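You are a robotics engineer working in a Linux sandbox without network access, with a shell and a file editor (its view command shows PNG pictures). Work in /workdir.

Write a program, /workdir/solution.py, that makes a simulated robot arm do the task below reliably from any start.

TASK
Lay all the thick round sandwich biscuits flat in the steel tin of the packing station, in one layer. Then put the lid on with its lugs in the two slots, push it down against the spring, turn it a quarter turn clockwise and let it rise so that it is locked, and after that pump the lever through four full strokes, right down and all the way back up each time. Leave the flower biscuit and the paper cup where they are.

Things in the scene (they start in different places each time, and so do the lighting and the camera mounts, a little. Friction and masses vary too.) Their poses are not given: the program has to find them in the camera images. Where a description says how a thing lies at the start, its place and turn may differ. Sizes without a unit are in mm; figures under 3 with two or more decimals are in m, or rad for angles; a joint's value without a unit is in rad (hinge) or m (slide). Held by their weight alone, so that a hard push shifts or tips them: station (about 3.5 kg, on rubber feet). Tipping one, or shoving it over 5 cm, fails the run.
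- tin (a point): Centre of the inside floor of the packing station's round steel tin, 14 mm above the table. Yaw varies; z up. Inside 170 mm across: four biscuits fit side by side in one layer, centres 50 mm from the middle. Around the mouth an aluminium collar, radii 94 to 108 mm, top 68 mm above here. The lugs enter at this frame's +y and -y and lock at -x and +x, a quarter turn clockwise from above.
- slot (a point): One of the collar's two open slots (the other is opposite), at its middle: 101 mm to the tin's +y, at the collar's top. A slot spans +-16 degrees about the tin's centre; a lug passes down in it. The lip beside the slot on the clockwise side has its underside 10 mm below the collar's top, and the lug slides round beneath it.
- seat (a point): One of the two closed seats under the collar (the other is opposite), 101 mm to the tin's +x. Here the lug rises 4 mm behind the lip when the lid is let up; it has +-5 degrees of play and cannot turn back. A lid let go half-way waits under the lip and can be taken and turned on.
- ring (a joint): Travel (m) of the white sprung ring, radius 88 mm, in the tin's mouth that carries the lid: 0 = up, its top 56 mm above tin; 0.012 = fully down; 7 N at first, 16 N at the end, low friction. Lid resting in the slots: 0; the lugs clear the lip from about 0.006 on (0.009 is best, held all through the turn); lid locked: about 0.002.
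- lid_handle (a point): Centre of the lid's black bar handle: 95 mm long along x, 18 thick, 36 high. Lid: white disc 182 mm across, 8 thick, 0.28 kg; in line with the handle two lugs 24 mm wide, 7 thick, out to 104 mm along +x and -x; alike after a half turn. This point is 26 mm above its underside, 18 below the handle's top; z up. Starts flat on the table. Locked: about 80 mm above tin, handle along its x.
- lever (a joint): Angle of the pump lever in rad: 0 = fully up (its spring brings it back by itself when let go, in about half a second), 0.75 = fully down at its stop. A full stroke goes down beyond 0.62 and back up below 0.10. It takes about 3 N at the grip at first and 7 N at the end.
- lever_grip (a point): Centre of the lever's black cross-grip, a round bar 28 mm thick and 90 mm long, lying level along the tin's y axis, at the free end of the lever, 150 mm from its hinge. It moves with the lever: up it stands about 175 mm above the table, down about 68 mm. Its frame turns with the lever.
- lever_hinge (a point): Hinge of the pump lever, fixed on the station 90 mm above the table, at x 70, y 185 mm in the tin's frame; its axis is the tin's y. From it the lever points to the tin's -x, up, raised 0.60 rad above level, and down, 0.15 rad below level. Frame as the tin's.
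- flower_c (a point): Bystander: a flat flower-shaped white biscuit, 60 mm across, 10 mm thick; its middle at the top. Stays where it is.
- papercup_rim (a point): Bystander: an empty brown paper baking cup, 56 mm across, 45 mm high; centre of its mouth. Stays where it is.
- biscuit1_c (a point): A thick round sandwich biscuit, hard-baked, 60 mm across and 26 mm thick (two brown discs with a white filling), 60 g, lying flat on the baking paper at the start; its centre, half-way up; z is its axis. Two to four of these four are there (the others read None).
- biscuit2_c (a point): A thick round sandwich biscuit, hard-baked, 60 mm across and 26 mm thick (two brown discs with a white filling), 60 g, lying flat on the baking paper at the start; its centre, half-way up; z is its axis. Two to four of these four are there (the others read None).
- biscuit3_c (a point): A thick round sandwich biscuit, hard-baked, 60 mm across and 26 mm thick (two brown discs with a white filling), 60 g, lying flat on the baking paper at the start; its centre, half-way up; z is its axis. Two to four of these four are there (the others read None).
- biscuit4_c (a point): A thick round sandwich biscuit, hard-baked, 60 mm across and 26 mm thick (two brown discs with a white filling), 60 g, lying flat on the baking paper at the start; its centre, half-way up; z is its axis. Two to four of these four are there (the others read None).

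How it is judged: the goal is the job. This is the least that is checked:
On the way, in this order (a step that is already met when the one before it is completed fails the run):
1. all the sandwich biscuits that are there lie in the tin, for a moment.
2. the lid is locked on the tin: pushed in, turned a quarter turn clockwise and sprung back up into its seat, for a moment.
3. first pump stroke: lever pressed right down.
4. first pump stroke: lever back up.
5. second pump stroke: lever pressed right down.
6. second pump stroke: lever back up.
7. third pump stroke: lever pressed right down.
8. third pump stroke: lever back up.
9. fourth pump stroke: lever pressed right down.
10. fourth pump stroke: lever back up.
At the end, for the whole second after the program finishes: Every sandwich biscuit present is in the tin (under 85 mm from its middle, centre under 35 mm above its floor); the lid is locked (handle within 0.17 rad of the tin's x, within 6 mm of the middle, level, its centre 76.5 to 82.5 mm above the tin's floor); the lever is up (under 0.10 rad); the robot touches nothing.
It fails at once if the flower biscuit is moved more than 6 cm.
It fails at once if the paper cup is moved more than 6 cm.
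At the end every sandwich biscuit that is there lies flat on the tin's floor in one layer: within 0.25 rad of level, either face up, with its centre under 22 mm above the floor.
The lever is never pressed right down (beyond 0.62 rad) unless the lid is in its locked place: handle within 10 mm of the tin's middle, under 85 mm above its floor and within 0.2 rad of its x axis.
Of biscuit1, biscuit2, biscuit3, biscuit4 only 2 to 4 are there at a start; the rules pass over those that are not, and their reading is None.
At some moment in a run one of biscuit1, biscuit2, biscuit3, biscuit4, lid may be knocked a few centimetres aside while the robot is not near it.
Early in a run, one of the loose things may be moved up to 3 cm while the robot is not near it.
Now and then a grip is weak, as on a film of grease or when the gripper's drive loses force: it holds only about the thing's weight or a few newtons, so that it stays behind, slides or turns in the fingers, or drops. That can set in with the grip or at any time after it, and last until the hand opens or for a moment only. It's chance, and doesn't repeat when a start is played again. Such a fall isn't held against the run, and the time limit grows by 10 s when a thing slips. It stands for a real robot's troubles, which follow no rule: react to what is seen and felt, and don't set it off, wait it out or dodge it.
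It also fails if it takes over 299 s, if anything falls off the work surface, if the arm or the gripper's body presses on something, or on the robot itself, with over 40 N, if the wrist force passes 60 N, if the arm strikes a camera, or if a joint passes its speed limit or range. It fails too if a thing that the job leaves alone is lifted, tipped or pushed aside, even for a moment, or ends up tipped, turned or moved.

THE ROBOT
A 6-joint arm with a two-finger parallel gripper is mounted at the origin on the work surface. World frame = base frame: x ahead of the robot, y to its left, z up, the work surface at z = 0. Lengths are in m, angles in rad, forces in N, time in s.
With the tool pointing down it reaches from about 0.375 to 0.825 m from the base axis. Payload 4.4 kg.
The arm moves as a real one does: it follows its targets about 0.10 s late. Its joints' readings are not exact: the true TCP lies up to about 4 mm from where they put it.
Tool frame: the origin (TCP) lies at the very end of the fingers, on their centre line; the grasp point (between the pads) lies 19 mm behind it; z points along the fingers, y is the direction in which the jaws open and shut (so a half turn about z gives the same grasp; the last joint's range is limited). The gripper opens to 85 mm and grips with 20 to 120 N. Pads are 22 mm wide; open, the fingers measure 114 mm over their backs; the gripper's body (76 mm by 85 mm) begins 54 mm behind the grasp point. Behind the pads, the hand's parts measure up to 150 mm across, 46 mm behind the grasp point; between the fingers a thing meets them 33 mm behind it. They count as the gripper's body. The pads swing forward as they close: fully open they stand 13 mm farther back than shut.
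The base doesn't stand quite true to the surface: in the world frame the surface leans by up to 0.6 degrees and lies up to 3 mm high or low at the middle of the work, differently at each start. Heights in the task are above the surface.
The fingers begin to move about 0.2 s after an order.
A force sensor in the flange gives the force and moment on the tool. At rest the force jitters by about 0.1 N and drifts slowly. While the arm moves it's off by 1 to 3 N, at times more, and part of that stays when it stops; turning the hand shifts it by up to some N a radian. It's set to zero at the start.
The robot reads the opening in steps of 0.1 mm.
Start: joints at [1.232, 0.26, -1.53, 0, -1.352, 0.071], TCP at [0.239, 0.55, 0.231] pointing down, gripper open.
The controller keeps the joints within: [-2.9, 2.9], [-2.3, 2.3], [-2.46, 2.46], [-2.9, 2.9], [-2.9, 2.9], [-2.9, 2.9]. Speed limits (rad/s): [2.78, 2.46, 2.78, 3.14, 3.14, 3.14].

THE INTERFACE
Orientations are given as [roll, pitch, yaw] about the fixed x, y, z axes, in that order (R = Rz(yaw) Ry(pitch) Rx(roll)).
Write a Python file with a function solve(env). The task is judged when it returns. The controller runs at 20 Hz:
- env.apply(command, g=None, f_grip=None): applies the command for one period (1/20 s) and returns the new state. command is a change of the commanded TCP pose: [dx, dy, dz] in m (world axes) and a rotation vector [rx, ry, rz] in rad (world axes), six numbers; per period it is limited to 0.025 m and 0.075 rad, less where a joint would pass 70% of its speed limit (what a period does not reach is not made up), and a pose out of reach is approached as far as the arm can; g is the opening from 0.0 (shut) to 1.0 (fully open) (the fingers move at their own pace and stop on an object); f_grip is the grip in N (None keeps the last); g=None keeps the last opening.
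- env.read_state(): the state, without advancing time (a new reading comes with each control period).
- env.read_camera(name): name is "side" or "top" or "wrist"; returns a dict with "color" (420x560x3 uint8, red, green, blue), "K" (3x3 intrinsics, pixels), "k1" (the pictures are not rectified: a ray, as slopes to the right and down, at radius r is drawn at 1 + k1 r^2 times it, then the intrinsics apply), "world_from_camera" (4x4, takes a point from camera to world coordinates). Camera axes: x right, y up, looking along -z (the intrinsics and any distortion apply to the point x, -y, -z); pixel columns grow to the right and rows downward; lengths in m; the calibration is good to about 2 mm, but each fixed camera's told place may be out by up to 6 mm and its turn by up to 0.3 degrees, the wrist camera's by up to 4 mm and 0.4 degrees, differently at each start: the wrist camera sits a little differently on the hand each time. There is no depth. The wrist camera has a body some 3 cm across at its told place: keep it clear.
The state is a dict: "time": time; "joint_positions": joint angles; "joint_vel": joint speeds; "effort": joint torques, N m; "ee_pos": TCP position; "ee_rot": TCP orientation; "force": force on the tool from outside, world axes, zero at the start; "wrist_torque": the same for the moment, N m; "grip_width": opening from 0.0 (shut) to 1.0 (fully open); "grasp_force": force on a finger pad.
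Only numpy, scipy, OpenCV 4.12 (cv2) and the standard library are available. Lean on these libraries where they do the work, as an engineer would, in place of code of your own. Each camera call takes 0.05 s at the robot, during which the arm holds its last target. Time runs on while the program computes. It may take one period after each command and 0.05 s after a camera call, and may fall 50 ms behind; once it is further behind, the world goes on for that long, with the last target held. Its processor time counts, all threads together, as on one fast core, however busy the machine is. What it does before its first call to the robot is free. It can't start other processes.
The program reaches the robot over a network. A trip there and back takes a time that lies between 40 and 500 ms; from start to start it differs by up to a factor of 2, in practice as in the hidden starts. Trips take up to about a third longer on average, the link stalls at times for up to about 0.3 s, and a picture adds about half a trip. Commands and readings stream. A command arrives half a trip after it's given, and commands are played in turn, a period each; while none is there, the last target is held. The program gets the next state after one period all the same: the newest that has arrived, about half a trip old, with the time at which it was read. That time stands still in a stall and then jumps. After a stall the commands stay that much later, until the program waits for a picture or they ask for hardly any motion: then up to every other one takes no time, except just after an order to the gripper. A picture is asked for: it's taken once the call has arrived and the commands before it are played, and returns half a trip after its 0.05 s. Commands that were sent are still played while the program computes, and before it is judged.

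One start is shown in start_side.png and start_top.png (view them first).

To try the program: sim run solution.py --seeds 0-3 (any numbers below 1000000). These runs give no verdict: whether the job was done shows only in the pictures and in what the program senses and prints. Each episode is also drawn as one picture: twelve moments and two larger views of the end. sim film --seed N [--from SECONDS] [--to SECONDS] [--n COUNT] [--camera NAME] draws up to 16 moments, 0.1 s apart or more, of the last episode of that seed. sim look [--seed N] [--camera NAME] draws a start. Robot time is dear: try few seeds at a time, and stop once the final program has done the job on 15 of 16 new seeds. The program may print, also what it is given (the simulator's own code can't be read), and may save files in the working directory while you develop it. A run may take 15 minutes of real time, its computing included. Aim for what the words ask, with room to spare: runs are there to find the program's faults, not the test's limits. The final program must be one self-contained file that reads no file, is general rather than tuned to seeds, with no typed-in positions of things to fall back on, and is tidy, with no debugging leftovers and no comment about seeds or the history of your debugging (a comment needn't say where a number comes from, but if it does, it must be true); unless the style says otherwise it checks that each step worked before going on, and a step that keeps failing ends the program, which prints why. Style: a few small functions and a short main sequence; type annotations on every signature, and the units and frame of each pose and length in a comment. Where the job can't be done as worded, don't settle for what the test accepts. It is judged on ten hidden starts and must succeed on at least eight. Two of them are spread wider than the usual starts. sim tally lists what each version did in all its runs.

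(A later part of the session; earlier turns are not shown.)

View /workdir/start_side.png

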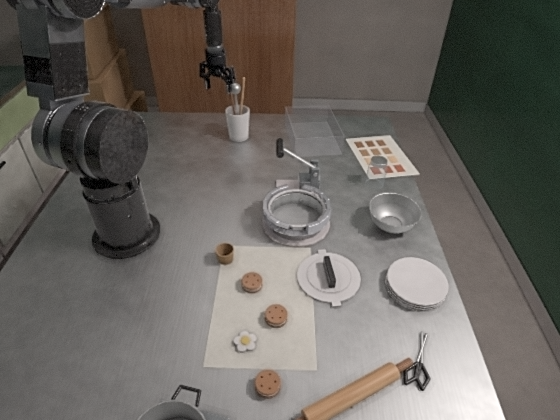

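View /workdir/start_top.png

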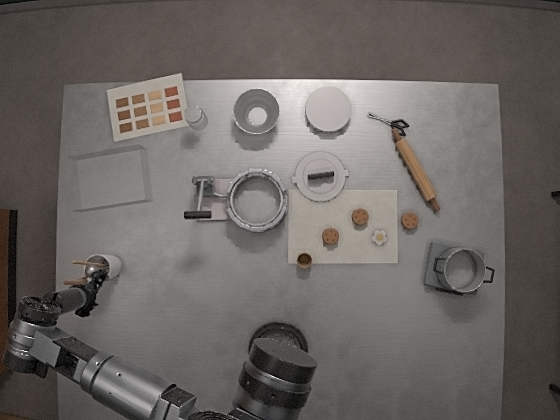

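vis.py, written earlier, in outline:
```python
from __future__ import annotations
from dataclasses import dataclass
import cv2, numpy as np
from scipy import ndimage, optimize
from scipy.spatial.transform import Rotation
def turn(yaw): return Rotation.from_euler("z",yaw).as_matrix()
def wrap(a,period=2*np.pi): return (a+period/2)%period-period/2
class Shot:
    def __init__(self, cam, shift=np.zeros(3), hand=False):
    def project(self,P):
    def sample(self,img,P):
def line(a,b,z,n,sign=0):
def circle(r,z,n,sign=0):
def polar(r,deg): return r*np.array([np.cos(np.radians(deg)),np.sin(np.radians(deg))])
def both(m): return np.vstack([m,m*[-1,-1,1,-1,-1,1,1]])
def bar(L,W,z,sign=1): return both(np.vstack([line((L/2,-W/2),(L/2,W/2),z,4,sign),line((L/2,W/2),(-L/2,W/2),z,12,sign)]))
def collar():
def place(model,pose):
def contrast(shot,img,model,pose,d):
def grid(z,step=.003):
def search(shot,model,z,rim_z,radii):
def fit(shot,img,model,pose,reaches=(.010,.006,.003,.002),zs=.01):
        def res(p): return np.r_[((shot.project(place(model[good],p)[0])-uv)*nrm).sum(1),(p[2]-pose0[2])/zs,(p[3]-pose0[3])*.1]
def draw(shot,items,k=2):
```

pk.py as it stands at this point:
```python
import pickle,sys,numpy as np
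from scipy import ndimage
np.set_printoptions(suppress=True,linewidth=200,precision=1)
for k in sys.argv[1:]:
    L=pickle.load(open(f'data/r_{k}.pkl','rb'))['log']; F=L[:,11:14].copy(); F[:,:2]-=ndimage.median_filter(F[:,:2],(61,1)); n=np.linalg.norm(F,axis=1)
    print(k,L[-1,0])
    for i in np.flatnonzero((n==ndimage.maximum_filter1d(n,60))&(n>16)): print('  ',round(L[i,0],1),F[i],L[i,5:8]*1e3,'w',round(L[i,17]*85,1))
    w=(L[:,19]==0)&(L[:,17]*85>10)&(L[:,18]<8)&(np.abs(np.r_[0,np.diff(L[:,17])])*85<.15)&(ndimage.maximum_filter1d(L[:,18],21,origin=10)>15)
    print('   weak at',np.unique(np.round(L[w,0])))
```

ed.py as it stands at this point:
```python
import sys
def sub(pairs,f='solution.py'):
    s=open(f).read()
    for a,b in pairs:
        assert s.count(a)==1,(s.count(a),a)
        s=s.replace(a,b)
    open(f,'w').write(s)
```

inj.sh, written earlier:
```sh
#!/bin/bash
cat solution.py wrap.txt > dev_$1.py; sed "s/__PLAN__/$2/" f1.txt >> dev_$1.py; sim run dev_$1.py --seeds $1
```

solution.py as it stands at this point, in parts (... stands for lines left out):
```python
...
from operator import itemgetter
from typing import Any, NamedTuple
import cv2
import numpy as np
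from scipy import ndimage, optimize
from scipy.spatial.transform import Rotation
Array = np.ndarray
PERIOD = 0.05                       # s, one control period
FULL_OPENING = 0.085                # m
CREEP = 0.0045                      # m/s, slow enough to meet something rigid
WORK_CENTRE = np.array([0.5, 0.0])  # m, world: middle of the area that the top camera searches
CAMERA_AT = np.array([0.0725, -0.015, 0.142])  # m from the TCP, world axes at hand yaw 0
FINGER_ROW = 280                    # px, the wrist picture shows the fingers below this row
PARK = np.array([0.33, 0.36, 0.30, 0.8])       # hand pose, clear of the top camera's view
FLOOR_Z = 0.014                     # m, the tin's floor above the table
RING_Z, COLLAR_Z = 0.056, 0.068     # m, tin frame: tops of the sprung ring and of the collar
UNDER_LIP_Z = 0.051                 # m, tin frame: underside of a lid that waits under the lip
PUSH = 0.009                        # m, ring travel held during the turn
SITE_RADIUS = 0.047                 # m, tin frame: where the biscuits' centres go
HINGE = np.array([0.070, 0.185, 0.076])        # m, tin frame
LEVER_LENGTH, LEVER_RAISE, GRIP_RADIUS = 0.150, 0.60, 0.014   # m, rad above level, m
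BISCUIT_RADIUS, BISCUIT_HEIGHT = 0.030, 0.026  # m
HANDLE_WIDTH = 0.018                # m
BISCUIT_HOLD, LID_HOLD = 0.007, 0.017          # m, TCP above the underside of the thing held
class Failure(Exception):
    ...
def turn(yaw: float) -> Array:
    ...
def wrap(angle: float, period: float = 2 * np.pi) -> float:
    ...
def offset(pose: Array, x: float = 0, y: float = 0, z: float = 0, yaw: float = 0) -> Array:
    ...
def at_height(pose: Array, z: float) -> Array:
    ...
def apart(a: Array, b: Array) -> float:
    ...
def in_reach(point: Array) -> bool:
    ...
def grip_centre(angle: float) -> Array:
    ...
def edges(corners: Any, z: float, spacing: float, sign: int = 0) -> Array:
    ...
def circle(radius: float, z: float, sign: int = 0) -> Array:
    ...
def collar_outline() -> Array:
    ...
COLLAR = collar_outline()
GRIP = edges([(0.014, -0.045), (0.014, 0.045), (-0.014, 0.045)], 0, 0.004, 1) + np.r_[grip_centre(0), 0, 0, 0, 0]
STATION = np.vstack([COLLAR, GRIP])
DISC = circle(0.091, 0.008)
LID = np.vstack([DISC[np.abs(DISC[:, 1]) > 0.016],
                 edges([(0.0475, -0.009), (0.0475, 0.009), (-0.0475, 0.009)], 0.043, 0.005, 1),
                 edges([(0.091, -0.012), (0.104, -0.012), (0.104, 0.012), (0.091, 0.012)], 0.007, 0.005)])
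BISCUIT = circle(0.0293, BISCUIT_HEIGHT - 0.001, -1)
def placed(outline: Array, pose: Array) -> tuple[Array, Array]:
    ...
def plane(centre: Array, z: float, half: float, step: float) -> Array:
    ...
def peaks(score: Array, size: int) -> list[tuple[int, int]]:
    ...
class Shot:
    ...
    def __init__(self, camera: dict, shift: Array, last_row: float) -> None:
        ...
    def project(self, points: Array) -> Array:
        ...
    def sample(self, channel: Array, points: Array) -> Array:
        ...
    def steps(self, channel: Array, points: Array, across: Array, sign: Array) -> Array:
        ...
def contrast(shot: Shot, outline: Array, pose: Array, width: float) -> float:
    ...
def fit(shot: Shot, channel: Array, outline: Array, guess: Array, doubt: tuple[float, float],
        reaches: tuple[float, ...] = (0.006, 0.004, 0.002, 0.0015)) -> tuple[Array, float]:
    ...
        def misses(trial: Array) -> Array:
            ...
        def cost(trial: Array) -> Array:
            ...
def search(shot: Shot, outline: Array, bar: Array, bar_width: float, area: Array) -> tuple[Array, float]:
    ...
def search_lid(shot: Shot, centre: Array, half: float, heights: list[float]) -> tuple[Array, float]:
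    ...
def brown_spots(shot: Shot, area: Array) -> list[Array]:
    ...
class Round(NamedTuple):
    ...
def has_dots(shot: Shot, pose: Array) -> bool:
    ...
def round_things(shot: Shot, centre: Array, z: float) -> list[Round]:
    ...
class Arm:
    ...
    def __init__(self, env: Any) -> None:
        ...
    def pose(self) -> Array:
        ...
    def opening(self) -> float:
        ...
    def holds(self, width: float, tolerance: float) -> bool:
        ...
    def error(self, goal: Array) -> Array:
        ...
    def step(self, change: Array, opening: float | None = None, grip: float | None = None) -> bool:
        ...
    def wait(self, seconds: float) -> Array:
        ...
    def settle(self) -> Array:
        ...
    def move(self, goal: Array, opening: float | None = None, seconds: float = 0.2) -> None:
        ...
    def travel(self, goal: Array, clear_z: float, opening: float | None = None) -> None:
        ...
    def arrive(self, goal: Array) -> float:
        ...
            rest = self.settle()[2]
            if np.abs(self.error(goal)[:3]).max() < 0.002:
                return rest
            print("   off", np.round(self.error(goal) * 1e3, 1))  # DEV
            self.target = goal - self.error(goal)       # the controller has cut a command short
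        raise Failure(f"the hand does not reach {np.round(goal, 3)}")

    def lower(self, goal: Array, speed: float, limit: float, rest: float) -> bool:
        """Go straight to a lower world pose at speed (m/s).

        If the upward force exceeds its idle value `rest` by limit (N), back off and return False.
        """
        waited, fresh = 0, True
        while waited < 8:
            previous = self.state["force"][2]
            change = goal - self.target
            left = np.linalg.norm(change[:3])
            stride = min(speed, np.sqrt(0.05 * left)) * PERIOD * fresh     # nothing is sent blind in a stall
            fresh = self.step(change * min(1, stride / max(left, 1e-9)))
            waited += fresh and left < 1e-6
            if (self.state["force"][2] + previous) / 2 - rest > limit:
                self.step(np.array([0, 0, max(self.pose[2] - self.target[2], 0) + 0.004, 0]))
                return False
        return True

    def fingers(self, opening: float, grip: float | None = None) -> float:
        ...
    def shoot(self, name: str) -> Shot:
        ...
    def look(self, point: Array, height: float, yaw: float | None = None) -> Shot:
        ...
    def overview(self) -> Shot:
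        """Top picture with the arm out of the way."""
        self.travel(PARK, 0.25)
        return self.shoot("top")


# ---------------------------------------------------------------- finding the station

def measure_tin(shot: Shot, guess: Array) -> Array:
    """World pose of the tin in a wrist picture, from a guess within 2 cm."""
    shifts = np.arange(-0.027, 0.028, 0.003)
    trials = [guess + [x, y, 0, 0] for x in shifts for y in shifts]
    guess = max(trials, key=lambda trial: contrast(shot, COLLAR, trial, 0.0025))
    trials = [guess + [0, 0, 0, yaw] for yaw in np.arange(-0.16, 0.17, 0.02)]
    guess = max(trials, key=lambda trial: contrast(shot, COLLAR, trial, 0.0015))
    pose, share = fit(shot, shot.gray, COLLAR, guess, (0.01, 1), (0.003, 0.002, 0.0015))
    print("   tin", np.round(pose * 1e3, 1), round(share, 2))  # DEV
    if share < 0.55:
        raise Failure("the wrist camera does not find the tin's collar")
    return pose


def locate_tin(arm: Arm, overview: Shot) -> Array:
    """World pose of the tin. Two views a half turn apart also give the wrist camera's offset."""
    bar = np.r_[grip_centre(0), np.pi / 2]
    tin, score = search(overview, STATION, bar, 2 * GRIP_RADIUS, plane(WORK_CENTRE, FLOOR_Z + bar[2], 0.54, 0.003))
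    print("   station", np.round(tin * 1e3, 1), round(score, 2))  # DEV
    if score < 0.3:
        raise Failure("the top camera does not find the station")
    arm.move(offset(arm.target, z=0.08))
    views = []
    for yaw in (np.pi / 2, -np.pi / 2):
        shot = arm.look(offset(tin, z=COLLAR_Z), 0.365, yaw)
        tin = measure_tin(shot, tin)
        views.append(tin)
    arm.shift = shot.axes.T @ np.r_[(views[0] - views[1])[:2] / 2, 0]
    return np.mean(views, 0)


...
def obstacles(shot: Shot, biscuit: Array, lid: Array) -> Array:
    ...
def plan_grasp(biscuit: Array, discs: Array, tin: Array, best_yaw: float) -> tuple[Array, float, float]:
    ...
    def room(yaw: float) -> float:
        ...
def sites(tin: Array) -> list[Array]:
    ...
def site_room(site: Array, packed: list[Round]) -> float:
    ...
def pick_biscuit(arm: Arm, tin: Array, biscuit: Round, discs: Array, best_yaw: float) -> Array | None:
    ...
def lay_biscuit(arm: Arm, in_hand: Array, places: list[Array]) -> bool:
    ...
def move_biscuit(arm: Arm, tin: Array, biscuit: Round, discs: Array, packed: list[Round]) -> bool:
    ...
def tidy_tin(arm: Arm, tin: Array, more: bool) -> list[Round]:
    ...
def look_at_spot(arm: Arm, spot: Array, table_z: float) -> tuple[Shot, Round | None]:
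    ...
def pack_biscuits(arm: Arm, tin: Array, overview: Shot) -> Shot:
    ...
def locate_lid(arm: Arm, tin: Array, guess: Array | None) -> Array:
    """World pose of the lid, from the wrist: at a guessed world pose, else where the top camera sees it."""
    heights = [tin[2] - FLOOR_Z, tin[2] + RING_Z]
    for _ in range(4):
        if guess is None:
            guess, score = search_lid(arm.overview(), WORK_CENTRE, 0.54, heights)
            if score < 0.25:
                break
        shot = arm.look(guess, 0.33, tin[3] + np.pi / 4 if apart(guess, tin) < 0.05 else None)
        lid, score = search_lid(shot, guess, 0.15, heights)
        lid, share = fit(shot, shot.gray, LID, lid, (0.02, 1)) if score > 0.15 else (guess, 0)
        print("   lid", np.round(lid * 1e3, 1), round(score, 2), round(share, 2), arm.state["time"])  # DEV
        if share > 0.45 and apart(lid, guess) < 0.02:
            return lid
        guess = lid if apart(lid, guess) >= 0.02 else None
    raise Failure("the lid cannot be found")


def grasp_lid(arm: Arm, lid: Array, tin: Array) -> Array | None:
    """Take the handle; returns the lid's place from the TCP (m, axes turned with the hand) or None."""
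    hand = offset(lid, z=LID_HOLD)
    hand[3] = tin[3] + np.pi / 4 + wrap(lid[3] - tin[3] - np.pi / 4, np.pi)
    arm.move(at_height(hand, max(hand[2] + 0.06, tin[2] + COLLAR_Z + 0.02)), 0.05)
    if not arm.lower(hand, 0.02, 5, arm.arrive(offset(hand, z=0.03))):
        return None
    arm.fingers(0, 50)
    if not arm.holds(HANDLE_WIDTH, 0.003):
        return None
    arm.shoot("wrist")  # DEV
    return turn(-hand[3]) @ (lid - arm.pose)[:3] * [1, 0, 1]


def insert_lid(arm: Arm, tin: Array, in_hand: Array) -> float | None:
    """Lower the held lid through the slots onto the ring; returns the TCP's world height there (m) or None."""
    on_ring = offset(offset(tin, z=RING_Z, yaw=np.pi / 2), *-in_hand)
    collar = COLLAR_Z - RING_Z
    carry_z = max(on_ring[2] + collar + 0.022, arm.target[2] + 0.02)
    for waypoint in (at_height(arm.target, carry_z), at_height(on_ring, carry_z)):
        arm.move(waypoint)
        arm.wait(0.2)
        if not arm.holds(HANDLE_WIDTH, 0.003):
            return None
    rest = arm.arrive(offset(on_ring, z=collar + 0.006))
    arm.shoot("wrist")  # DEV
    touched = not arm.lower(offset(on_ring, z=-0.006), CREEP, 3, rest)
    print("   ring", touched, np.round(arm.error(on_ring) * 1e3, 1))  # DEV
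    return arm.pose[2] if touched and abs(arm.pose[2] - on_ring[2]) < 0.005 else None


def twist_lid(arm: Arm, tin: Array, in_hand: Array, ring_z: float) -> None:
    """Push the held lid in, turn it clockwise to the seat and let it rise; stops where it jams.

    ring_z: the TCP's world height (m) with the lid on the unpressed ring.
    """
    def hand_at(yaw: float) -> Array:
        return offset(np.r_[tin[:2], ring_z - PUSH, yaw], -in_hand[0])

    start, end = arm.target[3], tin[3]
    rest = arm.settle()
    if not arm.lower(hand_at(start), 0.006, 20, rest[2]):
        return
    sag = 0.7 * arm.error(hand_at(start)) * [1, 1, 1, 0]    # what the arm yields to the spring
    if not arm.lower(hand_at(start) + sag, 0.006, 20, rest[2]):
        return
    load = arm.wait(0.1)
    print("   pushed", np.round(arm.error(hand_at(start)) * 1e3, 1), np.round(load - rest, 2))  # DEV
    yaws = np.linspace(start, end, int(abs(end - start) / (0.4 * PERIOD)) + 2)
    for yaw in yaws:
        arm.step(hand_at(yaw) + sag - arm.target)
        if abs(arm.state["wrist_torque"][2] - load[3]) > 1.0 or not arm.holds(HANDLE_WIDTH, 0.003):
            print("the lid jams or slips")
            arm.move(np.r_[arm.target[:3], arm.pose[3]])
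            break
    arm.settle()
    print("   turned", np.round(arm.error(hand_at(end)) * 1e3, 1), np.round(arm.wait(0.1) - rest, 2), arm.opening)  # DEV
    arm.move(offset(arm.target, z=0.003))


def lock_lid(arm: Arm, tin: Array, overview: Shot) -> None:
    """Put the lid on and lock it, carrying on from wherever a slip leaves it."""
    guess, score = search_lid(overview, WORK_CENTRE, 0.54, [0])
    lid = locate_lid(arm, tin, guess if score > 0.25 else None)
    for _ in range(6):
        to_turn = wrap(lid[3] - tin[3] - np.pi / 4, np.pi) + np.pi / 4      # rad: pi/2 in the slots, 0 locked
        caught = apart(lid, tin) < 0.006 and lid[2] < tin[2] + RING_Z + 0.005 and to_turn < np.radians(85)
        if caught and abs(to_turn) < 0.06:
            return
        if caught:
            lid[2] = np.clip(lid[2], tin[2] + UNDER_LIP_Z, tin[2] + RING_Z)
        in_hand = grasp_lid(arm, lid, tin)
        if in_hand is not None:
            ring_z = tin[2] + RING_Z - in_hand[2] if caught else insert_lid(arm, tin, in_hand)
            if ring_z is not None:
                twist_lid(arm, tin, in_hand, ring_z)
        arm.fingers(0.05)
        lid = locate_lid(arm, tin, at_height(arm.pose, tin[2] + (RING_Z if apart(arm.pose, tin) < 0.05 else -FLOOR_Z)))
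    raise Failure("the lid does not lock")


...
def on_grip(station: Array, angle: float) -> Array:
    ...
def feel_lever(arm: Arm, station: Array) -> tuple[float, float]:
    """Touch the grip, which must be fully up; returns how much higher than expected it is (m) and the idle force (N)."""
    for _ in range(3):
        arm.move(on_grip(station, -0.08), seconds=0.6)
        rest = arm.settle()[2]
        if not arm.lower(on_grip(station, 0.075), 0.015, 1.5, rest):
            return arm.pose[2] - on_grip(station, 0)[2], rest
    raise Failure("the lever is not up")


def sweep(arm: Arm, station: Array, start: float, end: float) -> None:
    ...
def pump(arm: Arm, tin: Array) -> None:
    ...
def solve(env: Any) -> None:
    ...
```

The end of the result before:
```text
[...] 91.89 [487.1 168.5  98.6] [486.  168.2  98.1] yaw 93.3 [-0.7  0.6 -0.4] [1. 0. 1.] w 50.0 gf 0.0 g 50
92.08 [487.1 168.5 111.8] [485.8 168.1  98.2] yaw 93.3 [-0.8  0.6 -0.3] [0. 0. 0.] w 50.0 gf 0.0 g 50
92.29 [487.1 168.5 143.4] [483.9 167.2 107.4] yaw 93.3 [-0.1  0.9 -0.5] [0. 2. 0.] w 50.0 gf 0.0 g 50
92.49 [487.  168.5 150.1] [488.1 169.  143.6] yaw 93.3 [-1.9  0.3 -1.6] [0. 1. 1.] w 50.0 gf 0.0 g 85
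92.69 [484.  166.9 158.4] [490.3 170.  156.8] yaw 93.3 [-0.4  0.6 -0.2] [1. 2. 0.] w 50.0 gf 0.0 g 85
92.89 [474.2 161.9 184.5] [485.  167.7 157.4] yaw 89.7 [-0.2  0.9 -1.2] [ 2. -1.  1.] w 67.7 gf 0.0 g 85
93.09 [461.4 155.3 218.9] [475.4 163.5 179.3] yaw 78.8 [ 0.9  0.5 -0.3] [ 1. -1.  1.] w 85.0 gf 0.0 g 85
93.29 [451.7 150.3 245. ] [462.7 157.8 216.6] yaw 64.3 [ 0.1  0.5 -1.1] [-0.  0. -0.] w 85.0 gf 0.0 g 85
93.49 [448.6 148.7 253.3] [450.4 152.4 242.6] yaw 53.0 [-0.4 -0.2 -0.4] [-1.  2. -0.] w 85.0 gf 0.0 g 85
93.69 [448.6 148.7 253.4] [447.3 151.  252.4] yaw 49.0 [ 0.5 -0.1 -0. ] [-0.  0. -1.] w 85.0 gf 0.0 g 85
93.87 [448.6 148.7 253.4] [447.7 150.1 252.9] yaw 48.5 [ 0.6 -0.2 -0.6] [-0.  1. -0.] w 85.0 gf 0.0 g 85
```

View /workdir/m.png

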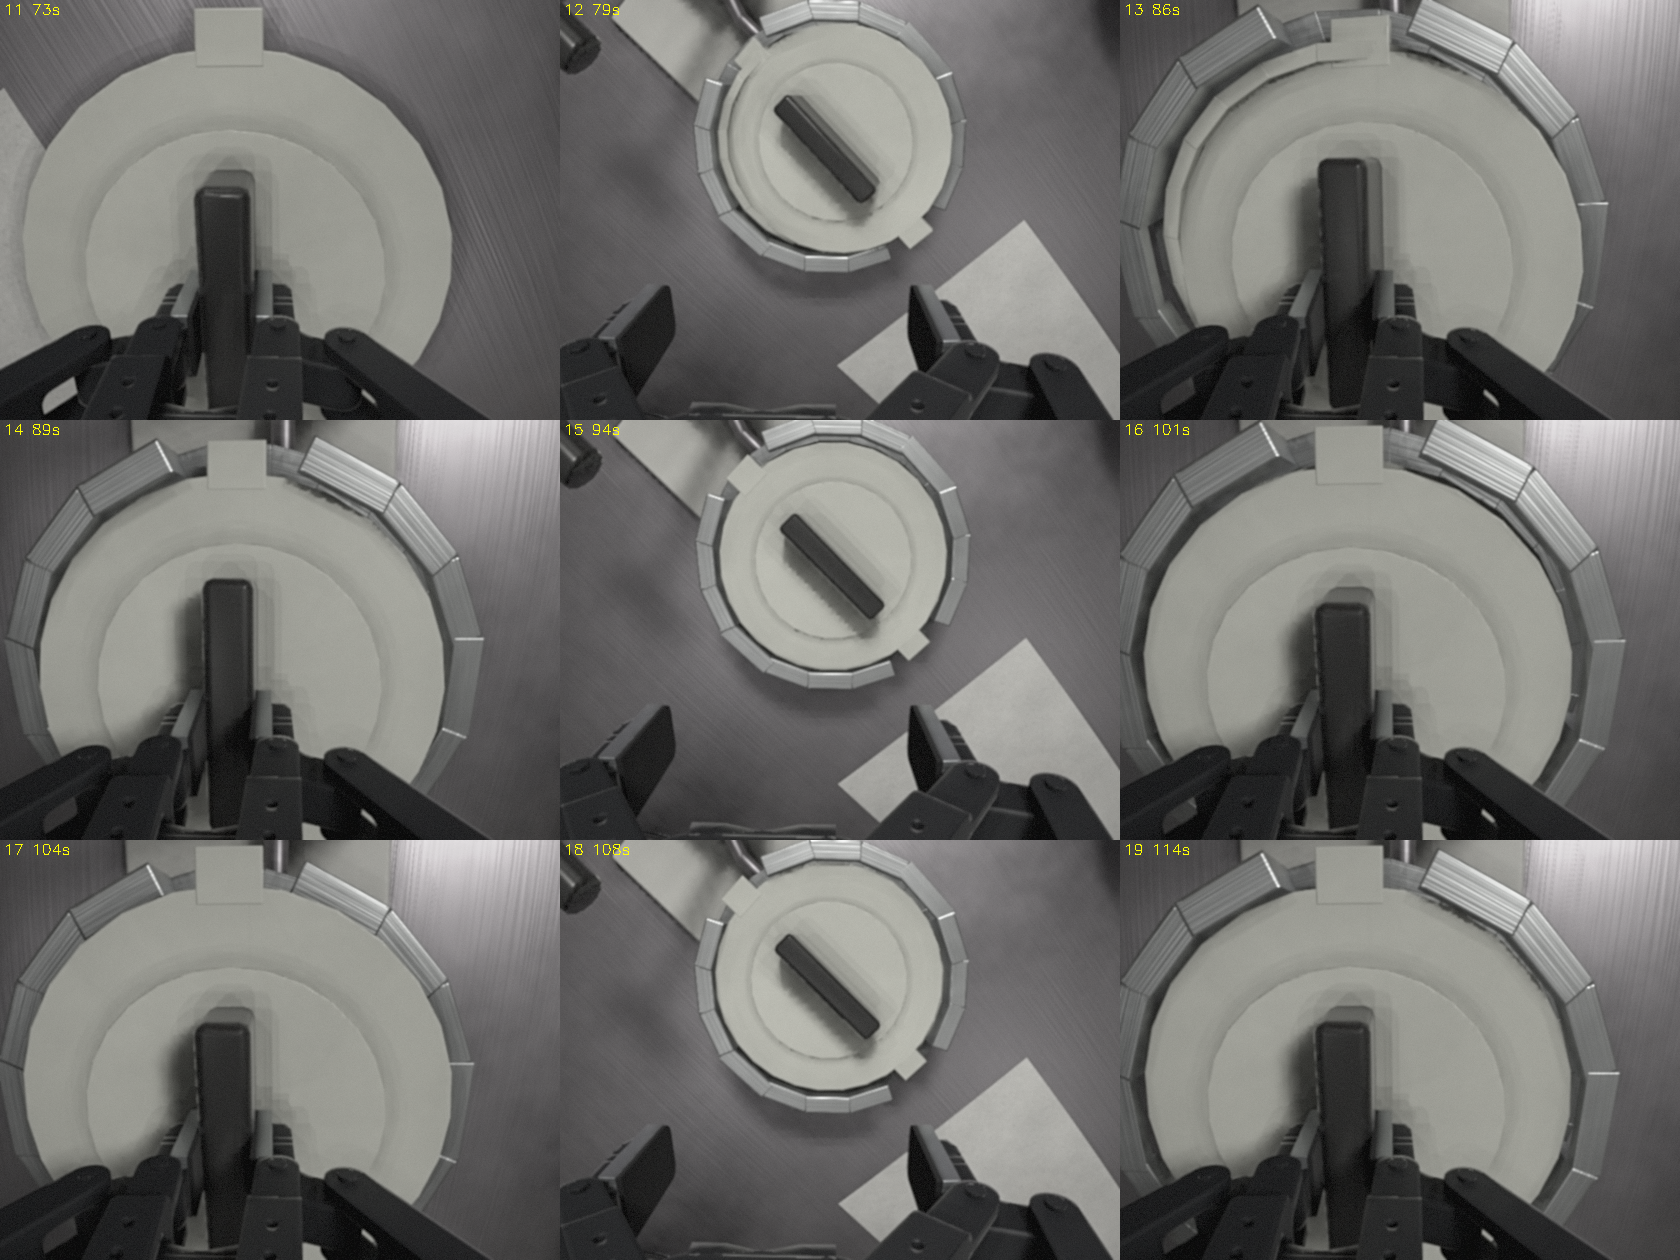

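```bash
cd /workdir; cat > t7.py <<'E'
from solution import *; import pickle
from vis import draw
np.set_printoptions(suppress=True,precision=1)
ims=[]
for k in (429,5808,6133,7658,4779,5400):
    P=pickle.load(open(f'data/r_{k}.pkl','rb'))['pics']
    import io,contextlib
    with contextlib.redirect_stdout(io.StringIO()):
        t=search(Shot(P[0],np.zeros(3),1e9), STATION, np.r_[grip_centre(0), np.pi / 2], .028, plane(WORK_CENTRE, FLOOR_Z + grip_centre(0)[2], 0.54, 0.003))[0]
        v=[]
        for i in (1,2): sh=Shot(P[i],np.zeros(3),280); t=measure_tin(sh,t); v.append(t)
    shift=sh.axes.T@np.r_[(v[0]-v[1])[:2]/2,0]; tin=np.mean(v,0)
    for i,p in enumerate(P):
        st=p['state']; h=np.r_[st['ee_pos'],st['ee_rot'][2]]
        if p['name']=='wrist' and st['grip_width']<.3 and apart(h,tin)<.004 and h[2]>tin[2]+.088:
            sh=Shot(p,shift,280)
            rim=COLLAR[np.hypot(COLLAR[:,0],COLLAR[:,1])>.098]; disc=LID[LID[:,2]<.01]
            c,a=fit(sh,sh.gray,rim,tin,(.002,1),(.004,.002,.001,.001)); l,b=fit(sh,sh.gray,disc,offset(h,z=-.0175),(.002,1),(.004,.002,.001,.001))
            print(k,i,'collar',(c-tin)*1e3,round(a,2),'lid',(l-offset(h,z=-.0175))*1e3,round(b,2),'corr',(c-l)[:2]*1e3)
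            sh.rgb=p['color']; ims.append(draw(sh,[(rim,c),(disc,l)],1.3)[:380])
cv2.imwrite('m.png',np.vstack([np.hstack(ims[i:i+2]) for i in range(0,8,2)]))
E
python3 t7.py
```

View /workdir/m.png

```text
429 13 collar [-0.3 -0.3  0.5 -5.3] 0.84 lid [-0.8 -0.  -0.5  0.1] 0.98 corr [ 0.2 -0.7]
5808 14 collar [ 0.4 -0.3  0.8  2.8] 0.86 lid [ 0.1 -0.2  0.4  0.5] 0.83 corr [ 0.  -0.8]
6133 15 collar [ 0.1 -0.4  1.5  5.4] 0.86 lid [-1.  -0.   0.3 -0. ] 0.82 corr [ 0.8 -0.4]
7658 13 collar [ -3.1  -1.8   1.6 -11.3] 0.91 lid [-0.3 -0.1 -0.8 -0.4] 1.0 corr [-3.1 -2.1]
4779 15 collar [ 1.7 -0.1  0.5  3.6] 0.76 lid [ 0.5 -0.2 -0.6  3.9] 0.88 corr [ 1.  -0.7]
5400 14 collar [ 3.5 -1.1  1.7  7.3] 0.9 lid [ -0.9  -1.2  -2.  -34.1] 0.6 corr [ 4.2 -0.8]
5400 17 collar [-0.6 -3.1  1.6  1.8] 0.87 lid [ 1.1  0.3 -0.  -0.7] 0.88 corr [-2.  -4.1]
5400 20 collar [-2.9 -2.8  1.2 -3.1] 0.88 lid [ 1.1  0.6 -0.8 -2. ] 0.84 corr [-3.8 -4.2]
5400 23 collar [-3.  -2.7  0.9 -2.7] 0.88 lid [ 1.4 -0.7  2.5 -8.6] 0.67 corr [-4.8 -2.8]
5400 26 collar [-2.  -3.2  1.  -2. ] 0.89 lid [3.2 0.1 1.1 3.6] 0.7 corr [-5.4 -3.9]
```

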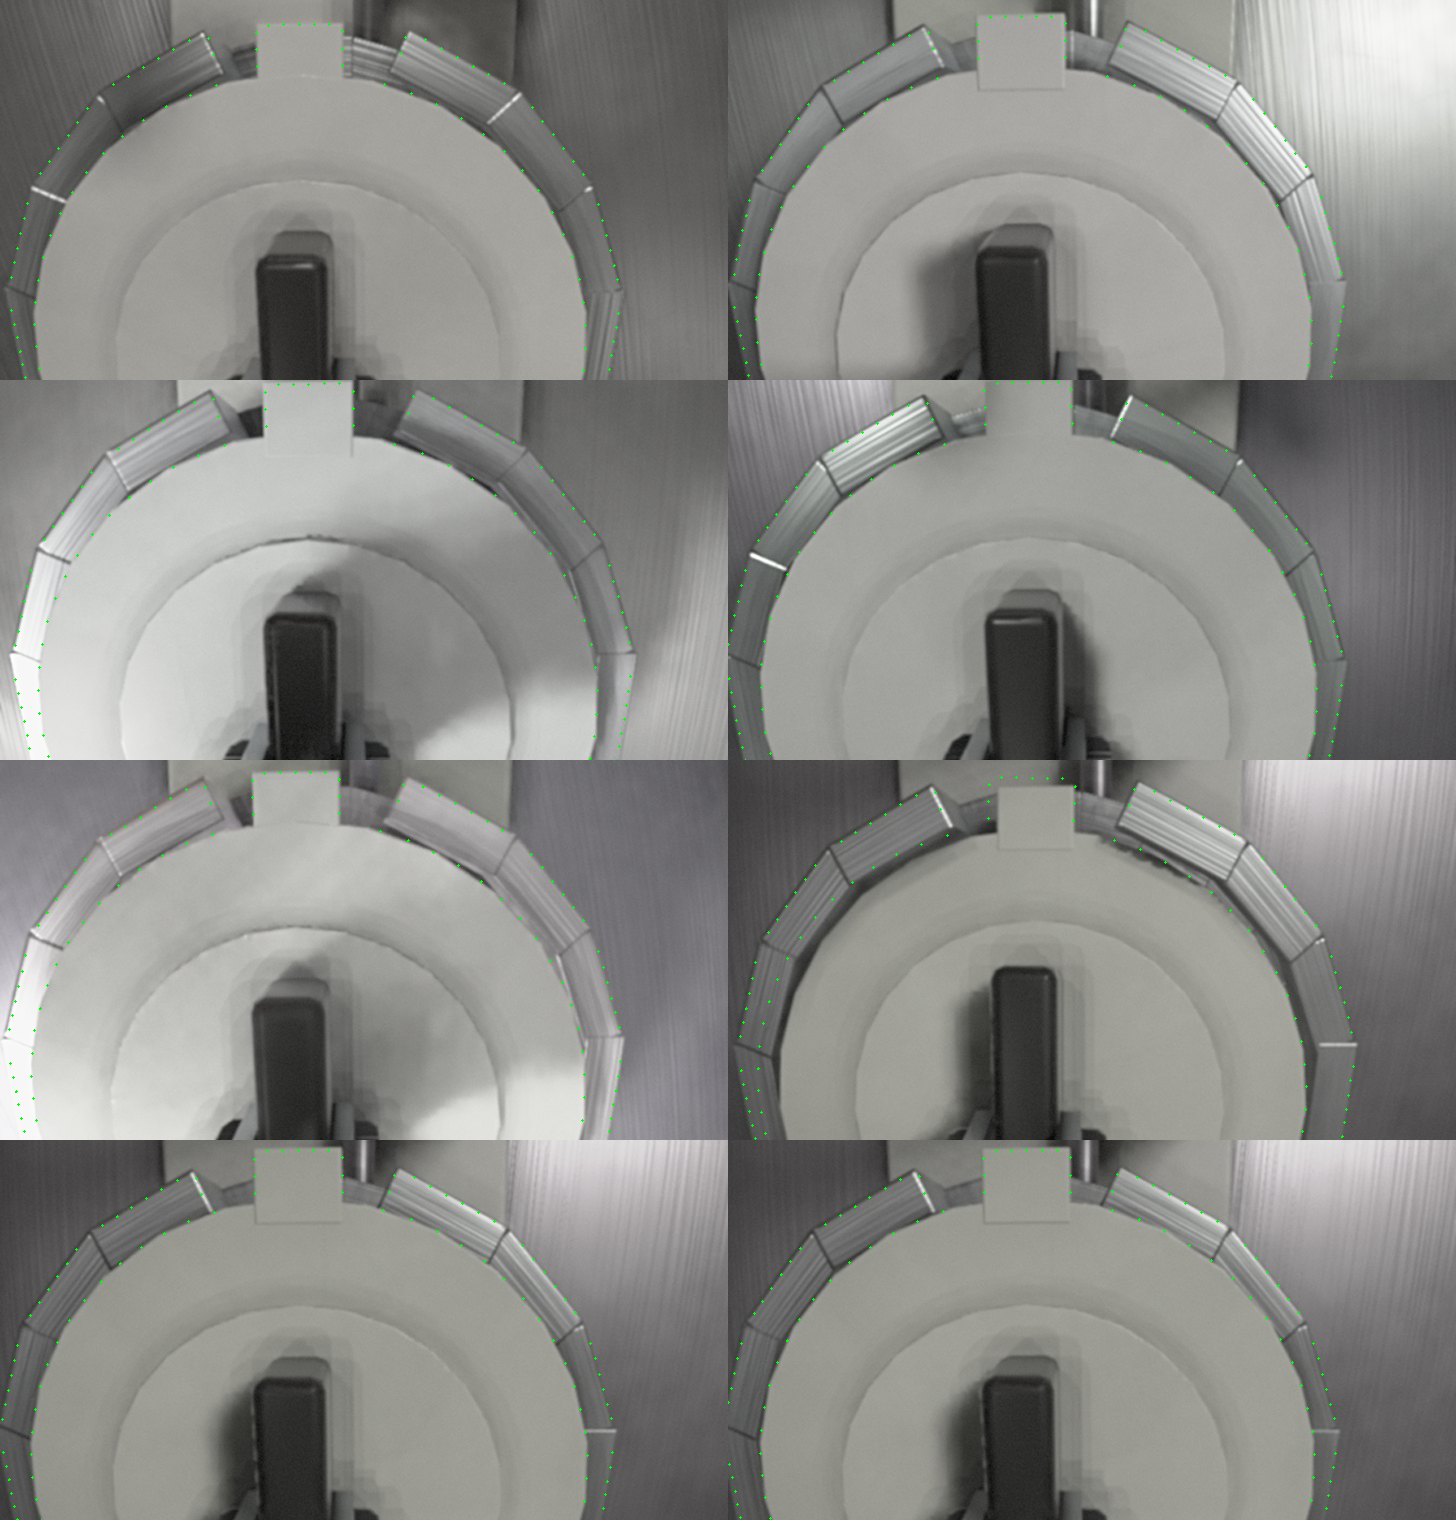

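```bash
cd /workdir; python3 pk.py 4779 7658; python3 - <<'E'
from ed import sub
sub([('''def measure_tin(shot: Shot, guess: Array) -> Array:
    """World pose of the tin in a wrist picture, from a guess within 2 cm."""''','''def measure_tin(shot: Shot, guess: Array) -> Array | None:
    """World pose of the tin in a wrist picture, from a guess within 25 mm; None if the collar is not seen."""'''),
('''    if share < 0.55:
        raise Failure("the wrist camera does not find the tin's collar")
    return pose
''','''    return pose if share > 0.6 else None
'''),
('''        shot = arm.look(offset(tin, z=COLLAR_Z), 0.365, yaw)
        tin = measure_tin(shot, tin)
        views.append(tin)
''','''        shot = arm.look(offset(tin, z=COLLAR_Z), 0.365, yaw)
        tin = measure_tin(shot, tin)
        if tin is None:
            raise Failure("the wrist camera does not find the tin's collar")
        views.append(tin)
'''),
('''    """World pose of the lid, from the wrist: at a guessed world pose, else where the top camera sees it."""''',
'''    """World pose of the lid, from the wrist: at a guessed world pose, else where the top camera sees it.

    If it is on the tin, the tin's pose is brought up to date too, since the station slides easily.
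    """'''),
('''        shot = arm.look(guess, 0.33, tin[3] + np.pi / 4 if apart(guess, tin) < 0.05 else None)
''','''        on_tin = apart(guess, tin) < 0.05
        shot = arm.look(guess, 0.37, tin[3] + np.pi / 4) if on_tin else arm.look(guess, 0.33)
        if on_tin and (seen := measure_tin(shot, tin)) is not None:
            tin[[0, 1, 3]] = seen[[0, 1, 3]]
'''),
('''    arm.shoot("wrist")  # DEV
    return turn''','''    return turn'''),
('''def insert_lid(''','''def sight_lid(arm: Arm, tin: Array, in_hand: Array) -> None:
    """Correct the tin's pose and in_hand from one close picture of the held lid over the collar."""
    shot = arm.shoot("wrist")
    reaches = (0.006, 0.003, 0.0015, 0.001)
    collar, share = fit(shot, shot.gray, COLLAR[np.hypot(*COLLAR[:, :2].T) > 0.098], tin, (0.002, 1), reaches)
    print("   collar", np.round((collar - tin) * 1e3, 1), round(share, 2))  # DEV
    if share > 0.6:
        tin[:2] = collar[:2]
    lid, share = fit(shot, shot.gray, LID[LID[:, 2] < 0.01], offset(arm.pose, *in_hand), (0.002, 1), reaches)
    print("   held", np.round((lid - offset(arm.pose, *in_hand)) * 1e3, 1), round(share, 2))  # DEV
    if share > 0.75:
        in_hand[:2] = (turn(-arm.pose[3]) @ (lid - arm.pose)[:3])[:2]


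def insert_lid('''),
])
s=open('solution.py').read()
a=s.index('    on_ring = offset(offset'); b=s.index('def twist_lid')
s=s[:a]+'''    def hand_at(z: float) -> Array:
        return offset(offset(tin, z=z, yaw=np.pi / 2), *-in_hand)

    carry_z = max(hand_at(COLLAR_Z + 0.024)[2], arm.target[2] + 0.02)
    for waypoint in (at_height(arm.target, carry_z), at_height(hand_at(0), carry_z)):
        arm.move(waypoint)
        arm.wait(0.2)
        if not arm.holds(HANDLE_WIDTH, 0.003):
            return None
    arm.settle()
    sight_lid(arm, tin, in_hand)
    rest = arm.arrive(hand_at(COLLAR_Z + 0.006))
    if not arm.lower(hand_at(RING_Z + 0.005), CREEP, 3, rest):
        print("   hit", np.round(arm.error(hand_at(RING_Z)) * 1e3, 1))  # DEV
        return None
    touched = not arm.lower(hand_at(RING_Z - 0.006), 0.006, 3, rest, back_off=False)
    print("   ring", touched, np.round(arm.error(hand_at(RING_Z)) * 1e3, 1))  # DEV
    return arm.pose[2] if touched and arm.holds(HANDLE_WIDTH, 0.003) else None


'''+s[b:]
open('solution.py','w').write(s)
sub([('limit: float, rest: float) -> bool:','limit: float, rest: float, back_off: bool = True) -> bool:'),
('''                self.step(np.array([0, 0, max(self.pose[2] - self.target[2], 0) + 0.004, 0]))
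''','''                if back_off:
                    self.step(np.array([0, 0, max(self.pose[2] - self.target[2], 0) + 0.004, 0]))
'''),
('ring_z - PUSH, yaw], -in_hand[0])','ring_z - PUSH, yaw], *-in_hand[:2])'),
('''    rest = arm.settle()
    if not arm.lower(hand_at(start), 0.006, 20, rest[2]):
        return
    sag = 0.7 * arm.error(hand_at(start)) * [1, 1, 1, 0]    # what the arm yields to the spring
    if not arm.lower(hand_at(start) + sag, 0.006, 20, rest[2]):
''','''    rest = arm.state["force"][2]
    if not arm.lower(hand_at(start), 0.006, 18, rest):
        return
    sag = np.array([0, 0, min(arm.error(hand_at(start))[2], 0), 0])    # what the arm yields to the spring
    if not arm.lower(hand_at(start) + sag, 0.006, 18, rest):
'''),
('np.round(load - rest, 2))','np.round(load, 2))'),('np.round(arm.wait(0.1) - rest, 2), arm.opening)','np.round(arm.wait(0.1) - load, 2), arm.opening)'),
('apart(lid, tin) < 0.006','apart(lid, tin) < 0.007'),
])
E
./inj.sh 3 "['Ld and h>.09 and d<.12','Ld and d<.01 and h<.07 and y<.9']" > o3.txt &
./inj.sh 6 "['B and k==1 and d<.135 and h>.07 and not _G.setdefault(\"x\",0)','Ld and h>.09 and d<.21']" > o5.txt &
./inj.sh 12 "['B and k==1 and d<.20 and h>.07','B and k>=3 and d<.19 and h>.07']" > o4.txt; wait; cat o3.txt o5.txt o4.txt
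```

```text
4779 168.4583
   22.0 [-0.4  0.6 17. ] [ 479.7 -270.5    2.6] w 59.1
   32.6 [-0.4  0.9 18.3] [ 476.4 -264.7    2.8] w 59.1
   58.8 [-1.3 -1.9 18.4] [ 374.5 -329.3    3.7] w 59.1
   106.4 [ 2.2  2.  19.2] [ 635.2 -133.    12.8] w 17.2
   126.0 [-2.5  1.1 19.6] [530.4 200.8  76.8] w 20.8
   151.7 [-8.5  9.1 16.2] [515.2 392.8 176.6] w -0.0
   160.2 [-5.5  8.2 13.7] [514.3 393.7 176.1] w -0.0
   weak at [22. 23.]
7658 141.425
   20.4 [ 0.2  0.9 17. ] [692.7 -42.2   0.6] w 58.9
   43.9 [-0.1  0.7 16.8] [ 488.5 -257.2   -2.5] w 59.1
   69.1 [ 2.4  0.2 17. ] [ 664.1 -216.     9. ] w 17.2
   82.7 [16.   5.  -4.7] [515.2 120.8  85.7] w 17.2
   124.7 [-11.    3.9  16.5] [486.  313.3 180.6] w -0.0
   130.4 [-8.2  8.1 11.2] [492.1 312.6 188.4] w -0.0
   133.1 [-11.5   3.1  15.7] [485.7 313.4 180.2] w -0.0
   weak at []
seed 3: ran (169.89 s, 4.22 s of it while the program computed)
  peaks (forces smoothed over 0.04 s; joint_speed as a share of its limit): {'wrist_N': 36.48, 'joint_speed': 0.51}
  printed:
       station [490.1 164.   14.2  51.9] 0.85
       tin [486.3 168.9   9.1  58. ] 0.81
       tin [488.  167.4   9.4  55.1] 0.86
       spots [[0.41, -0.396, 0.026], [0.527, -0.102, 0.026], [0.494, -0.231, 0.026]] 9.425
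       round [525.8 -96.   -5.4] 1.0 True
       room 25.0 48
       grasp 58.9 [-0.5 -0.  -7.6] 19.775
       lay True [-0.5  0.1 -0.6 -0.2] 58.9 31.0333
       round [518.7 202.6  10. ] 1.0 True
       round [ 488.2 -223.6   -1.6] 1.0 False
       round [ 409.5 -390.2   -6.9] 1.0 True
       room 25.0 -42
       grasp 58.9 [ 0.2 -0.  -7.5] 45.1333
       lay True [ 0.5  0.2 -0.   0.9] 58.9 57.9333
       round [449.2 197.   12.7] 1.0 True
       round [518.  202.4  10.7] 1.0 True
       spots [] 63.925
       lid [  622.8  -149.8    -4.2 -2102.4] 0.76 0.8 68.05
    FAULT Ld and h>.09 and d<.12 76.4
       tin [486.5 167.6  10.3  62.1] 0.75
       lid [ 490.6  163.1   82.8 1621.3] 0.3 0.67 80.0333
       collar [ 1.7 -0.6  1.3 -3.5] 0.77
       held [ 3.2 -1.3 -0.4 74.5] 0.52
       hit [-0.8 -0.7 -6.6  0.1]
       tin [486.4 167.1  10.5  63.9] 0.89
       lid [  487.9   170.6    62.  -1515.2] 0.81 0.75 96.425
       collar [ 0.5  0.6  0.7 -8.3] 0.81
       held [ 1.1  0.6 -0.7 -0.5] 0.86
       ring True [-0.7 -0.6 -2.7 -0.7]
       pushed [-0.6 -0.6 -0.2 -0.7] [ 0.62  1.09 10.38  0.  ]
    FAULT Ld and d<.01 and h<.07 and y<.9 115.1
    the lid jams or slips
       turned [   1.     1.1    1.  -643.6] [-1.200e-01 -1.520e+00 -1.011e+01 -1.000e-02] 0.027088524590163938
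       tin [485.2 167.6  10.4  59.7] 0.88
       lid [486.2 167.2  61.  746.9] 0.71 0.82 120.1667
       pushed [-1.9  0.3  0.1  1.5] [3.890e+00 1.540e+00 1.178e+01 1.000e-02]
       turned [-1.8  0.3  0.1  0.3] [-3.12 -2.76 -0.2   0.32] 0.01705573770491803
       tin [485.2 167.6  10.9  61.6] 0.89
       lid [489.3 167.9  70.4  70.4] 0.47 0.63 134.2667
       collar [ 1.9  6.1 -4.1 28.3] 0.54
       held [   3.8    2.1    0.6 -127.9] 0.46
       hit [-0.3 -0.2 -8.3 -0.3]
       tin [485.3 163.4   9.6  99.5] 0.79
       lid [ 486.7  167.2   69.3 1621.3] 0.61 0.61 151.9833
       collar [ 1.4  7.8 -3.3 38.3] 0.61
       held [  3.7   4.6  -0.  174.8] 0.39
       hit [-0.2 -0.2 -9.2  0.1]
       tin [486.5 167.1   9.6 141.2] 0.78
       lid [ 487.1  168.6   64.9 1665. ] 0.56 0.64 168.075
    stopped: the lid does not lock
    rec 5400
seed 3 drawn, picture: /workdir/pics/film_16_3.png
1 run
seed 6: ran (178.75 s, 2.68 s of it while the program computed)
  peaks (forces smoothed over 0.04 s; joint_speed as a share of its limit): {'wrist_N': 26.47, 'joint_speed': 0.5}
  printed:
       station [516.5 118.1  14.4 -84. ] 0.85
       tin [516.1 119.6  14.1 -67.6] 0.85
       tin [515.3 120.1  15.7 -67.2] 0.76
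       spots [[0.515, -0.429, 0.026], [0.578, -0.066, 0.026], [0.416, -0.336, 0.026]] 9.9583
       round [ 5.792e+02 -6.170e+01 -3.000e-01] 1.0 True
       room 25.0 41
       grasp 58.9 [-0.1 -0.  -7.2] 20.9333
    FAULT B and k==1 and d<.135 and h>.07 and not _G.setdefault("x",0) 22.7
       lay False [-0.7 -0.2 -9.2 -0.7] 68.8 29.8667
       round [519.7 173.7  15.2] 0.98 True
    laying a biscuit in the tin again
       room 9.4 -94
       grasp 58.9 [-6.6 -0.  -7.5] 40.75
       lay True [ 0.5 -0.1 -0.1  0.4] 58.8 53.775
       round [550.2 150.6  14.5] 1.0 True
       round [ 515.7 -429.4   -3.6] 1.0 True
       round [ 414.9 -329.7    6. ] 1.0 False
       round [ 407.3 -324.     6.7] 1.0 False
       round [ 585.5 -575.1  -43.2] 0.24 False
       round [ 513.9 -428.5   -2.2] 1.0 True
       round [ 635.  -510.     0.9] 0.2 False
       room 25.0 -49
       grasp 58.9 [-0.1 -0.  -7.8] 69.875
       lay True [ 0.   0.2 -0.3  0.2] 58.8 82.625
       round [549.7 149.6  16. ] 1.0 True
       round [481.7 152.5  14.7] 1.0 True
       spots [] 88.6667
       lid [ 6.6080e+02 -2.2230e+02 -4.0000e-01  2.3336e+03] 0.73 0.8 93.35
    FAULT Ld and h>.09 and d<.21 104.8
       tin [516.1 119.1  15.5 -65.3] 0.66
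       lid [ 544.5   51.6   83.3 1074.3] 0.59 0.77 109.5583
       lid [ 543.7   52.3   83.2 1075. ] 0.64 0.77 112.0
       collar [ 0.4  1.3  1.7 -7.8] 0.74
       held [0.4 0.3 0.5 1.9] 0.86
       ring True [ 0.1 -0.2 -1.  -0.6]
       pushed [-0.5 -0.4 -0.7 -0.6] [-4.41 -0.02  9.35 -0.03]
       turned [ 0.2  0.1 -0.  -2.5] [ 7.53 -4.82  0.66  0.43] 0.01705573770491803
       tin [516.3 119.6  15.4 -62.7] 0.89
       lid [515.8 120.4  69.7 -52.6] 0.65 0.84 137.0833
       stroke -0.3 6.5 [-2.4 -0.  -2.9  0.9]
       stroke -0.3 7.4 [-1.7 -1.1 -3.   0.7]
       stroke -0.3 6.8 [-2.  -0.8 -3.  -0. ]
       stroke -0.1 7.3 [-1.8 -1.5 -2.9  1.3]
    done
    rec 6976
seed 6 drawn, picture: /workdir/pics/film_17_6.png
1 run
seed 12: ran (159.87 s, 1.93 s of it while the program computed)
  peaks (forces smoothed over 0.04 s; joint_speed as a share of its limit): {'wrist_N': 21.75, 'joint_speed': 0.5}
  printed:
       station [ 527.8  175.6   14.2 -193.6] 0.91
       tin [ 524.7  171.2   12.6 -185.6] 0.89
       tin [ 527.3  168.    12.7 -184.6] 0.86
       spots [[0.422, -0.066, 0.026], [0.551, -0.333, 0.026], [0.467, -0.267, 0.026]] 9.5833
       round [422.4 -73.2  -2.1] 1.0 True
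       room 25.0 34
       grasp 59.1 [ 0.1 -0.  -7.2] 20.3917
    FAULT B and k==1 and d<.20 and h>.07 22.2
    the biscuit fell
       round [574.3 155.   13.7] 1.0 True
    laying a biscuit in the tin again
       room 8.0 -16
       grasp 58.9 [ 4.  -0.  -7.2] 30.6333
       lay True [-0.6  0.  -0.7  0.2] 58.8 41.5833
       round [564.4 195.   13.1] 1.0 True
       round [ 465.8 -271.2    5.6] 1.0 False
       round [ 552.5 -340.8   -1.8] 1.0 True
       round [ 460.1 -267.2    6.2] 1.0 False
       round [ 551.5 -340.3   -2.5] 1.0 True
       room 25.0 -56
       grasp 58.8 [ 0.  -0.  -7.6] 56.9167
    FAULT B and k>=3 and d<.19 and h>.07 59.8
    the biscuit fell
       round [498.4 166.2  12.4] 1.0 True
       round [563.7 194.7  13.8] 1.0 True
    laying a biscuit in the tin again
       room 25.0 4
       grasp 58.9 [ 0.4  0.  -7.2] 68.2833
       lay True [ 0.5  0.1 -0.   0.8] 58.8 79.3917
       round [495.8 205.8  10.8] 1.0 True
       round [563.7 194.8  13.6] 1.0 True
       spots [] 85.8333
       lid [ 6.0330e+02 -1.3510e+02  8.0000e-01  2.8881e+03] 0.79 0.91 89.8333
       collar [ 1.  -0.2  0.4 -2. ] 0.8
       held [ 1.  -0.5  0.7 -0.4] 0.77
       ring True [-0.1 -0.2 -0.7 -0.4]
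       pushed [-0.6 -0.4 -0.7 -0.4] [-2.68 -1.08  9.72  0.02]
       turned [ 2.2  0.4  1.8 -6.1] [3.12 3.35 2.12 0.25] 0.01705573770491803
       tin [ 526.1  169.2   13.  -187.8] 0.91
       lid [ 525.4  169.1   68.1 2967.8] 0.66 0.72 118.6333
       stroke -2.7 6.3 [-3.3  1.  -4.1  2.7]
       stroke 1.1 7.5 [-0.7 -0.8 -2.5  0.7]
       stroke 1.1 7.2 [-1.1 -0.5 -2.6  0. ]
       stroke 0.4 7.3 [-2.  -0.9 -3.4  0.1]
    done
    rec 8050
seed 12 drawn, picture: /workdir/pics/film_15_12.png
1 run
```

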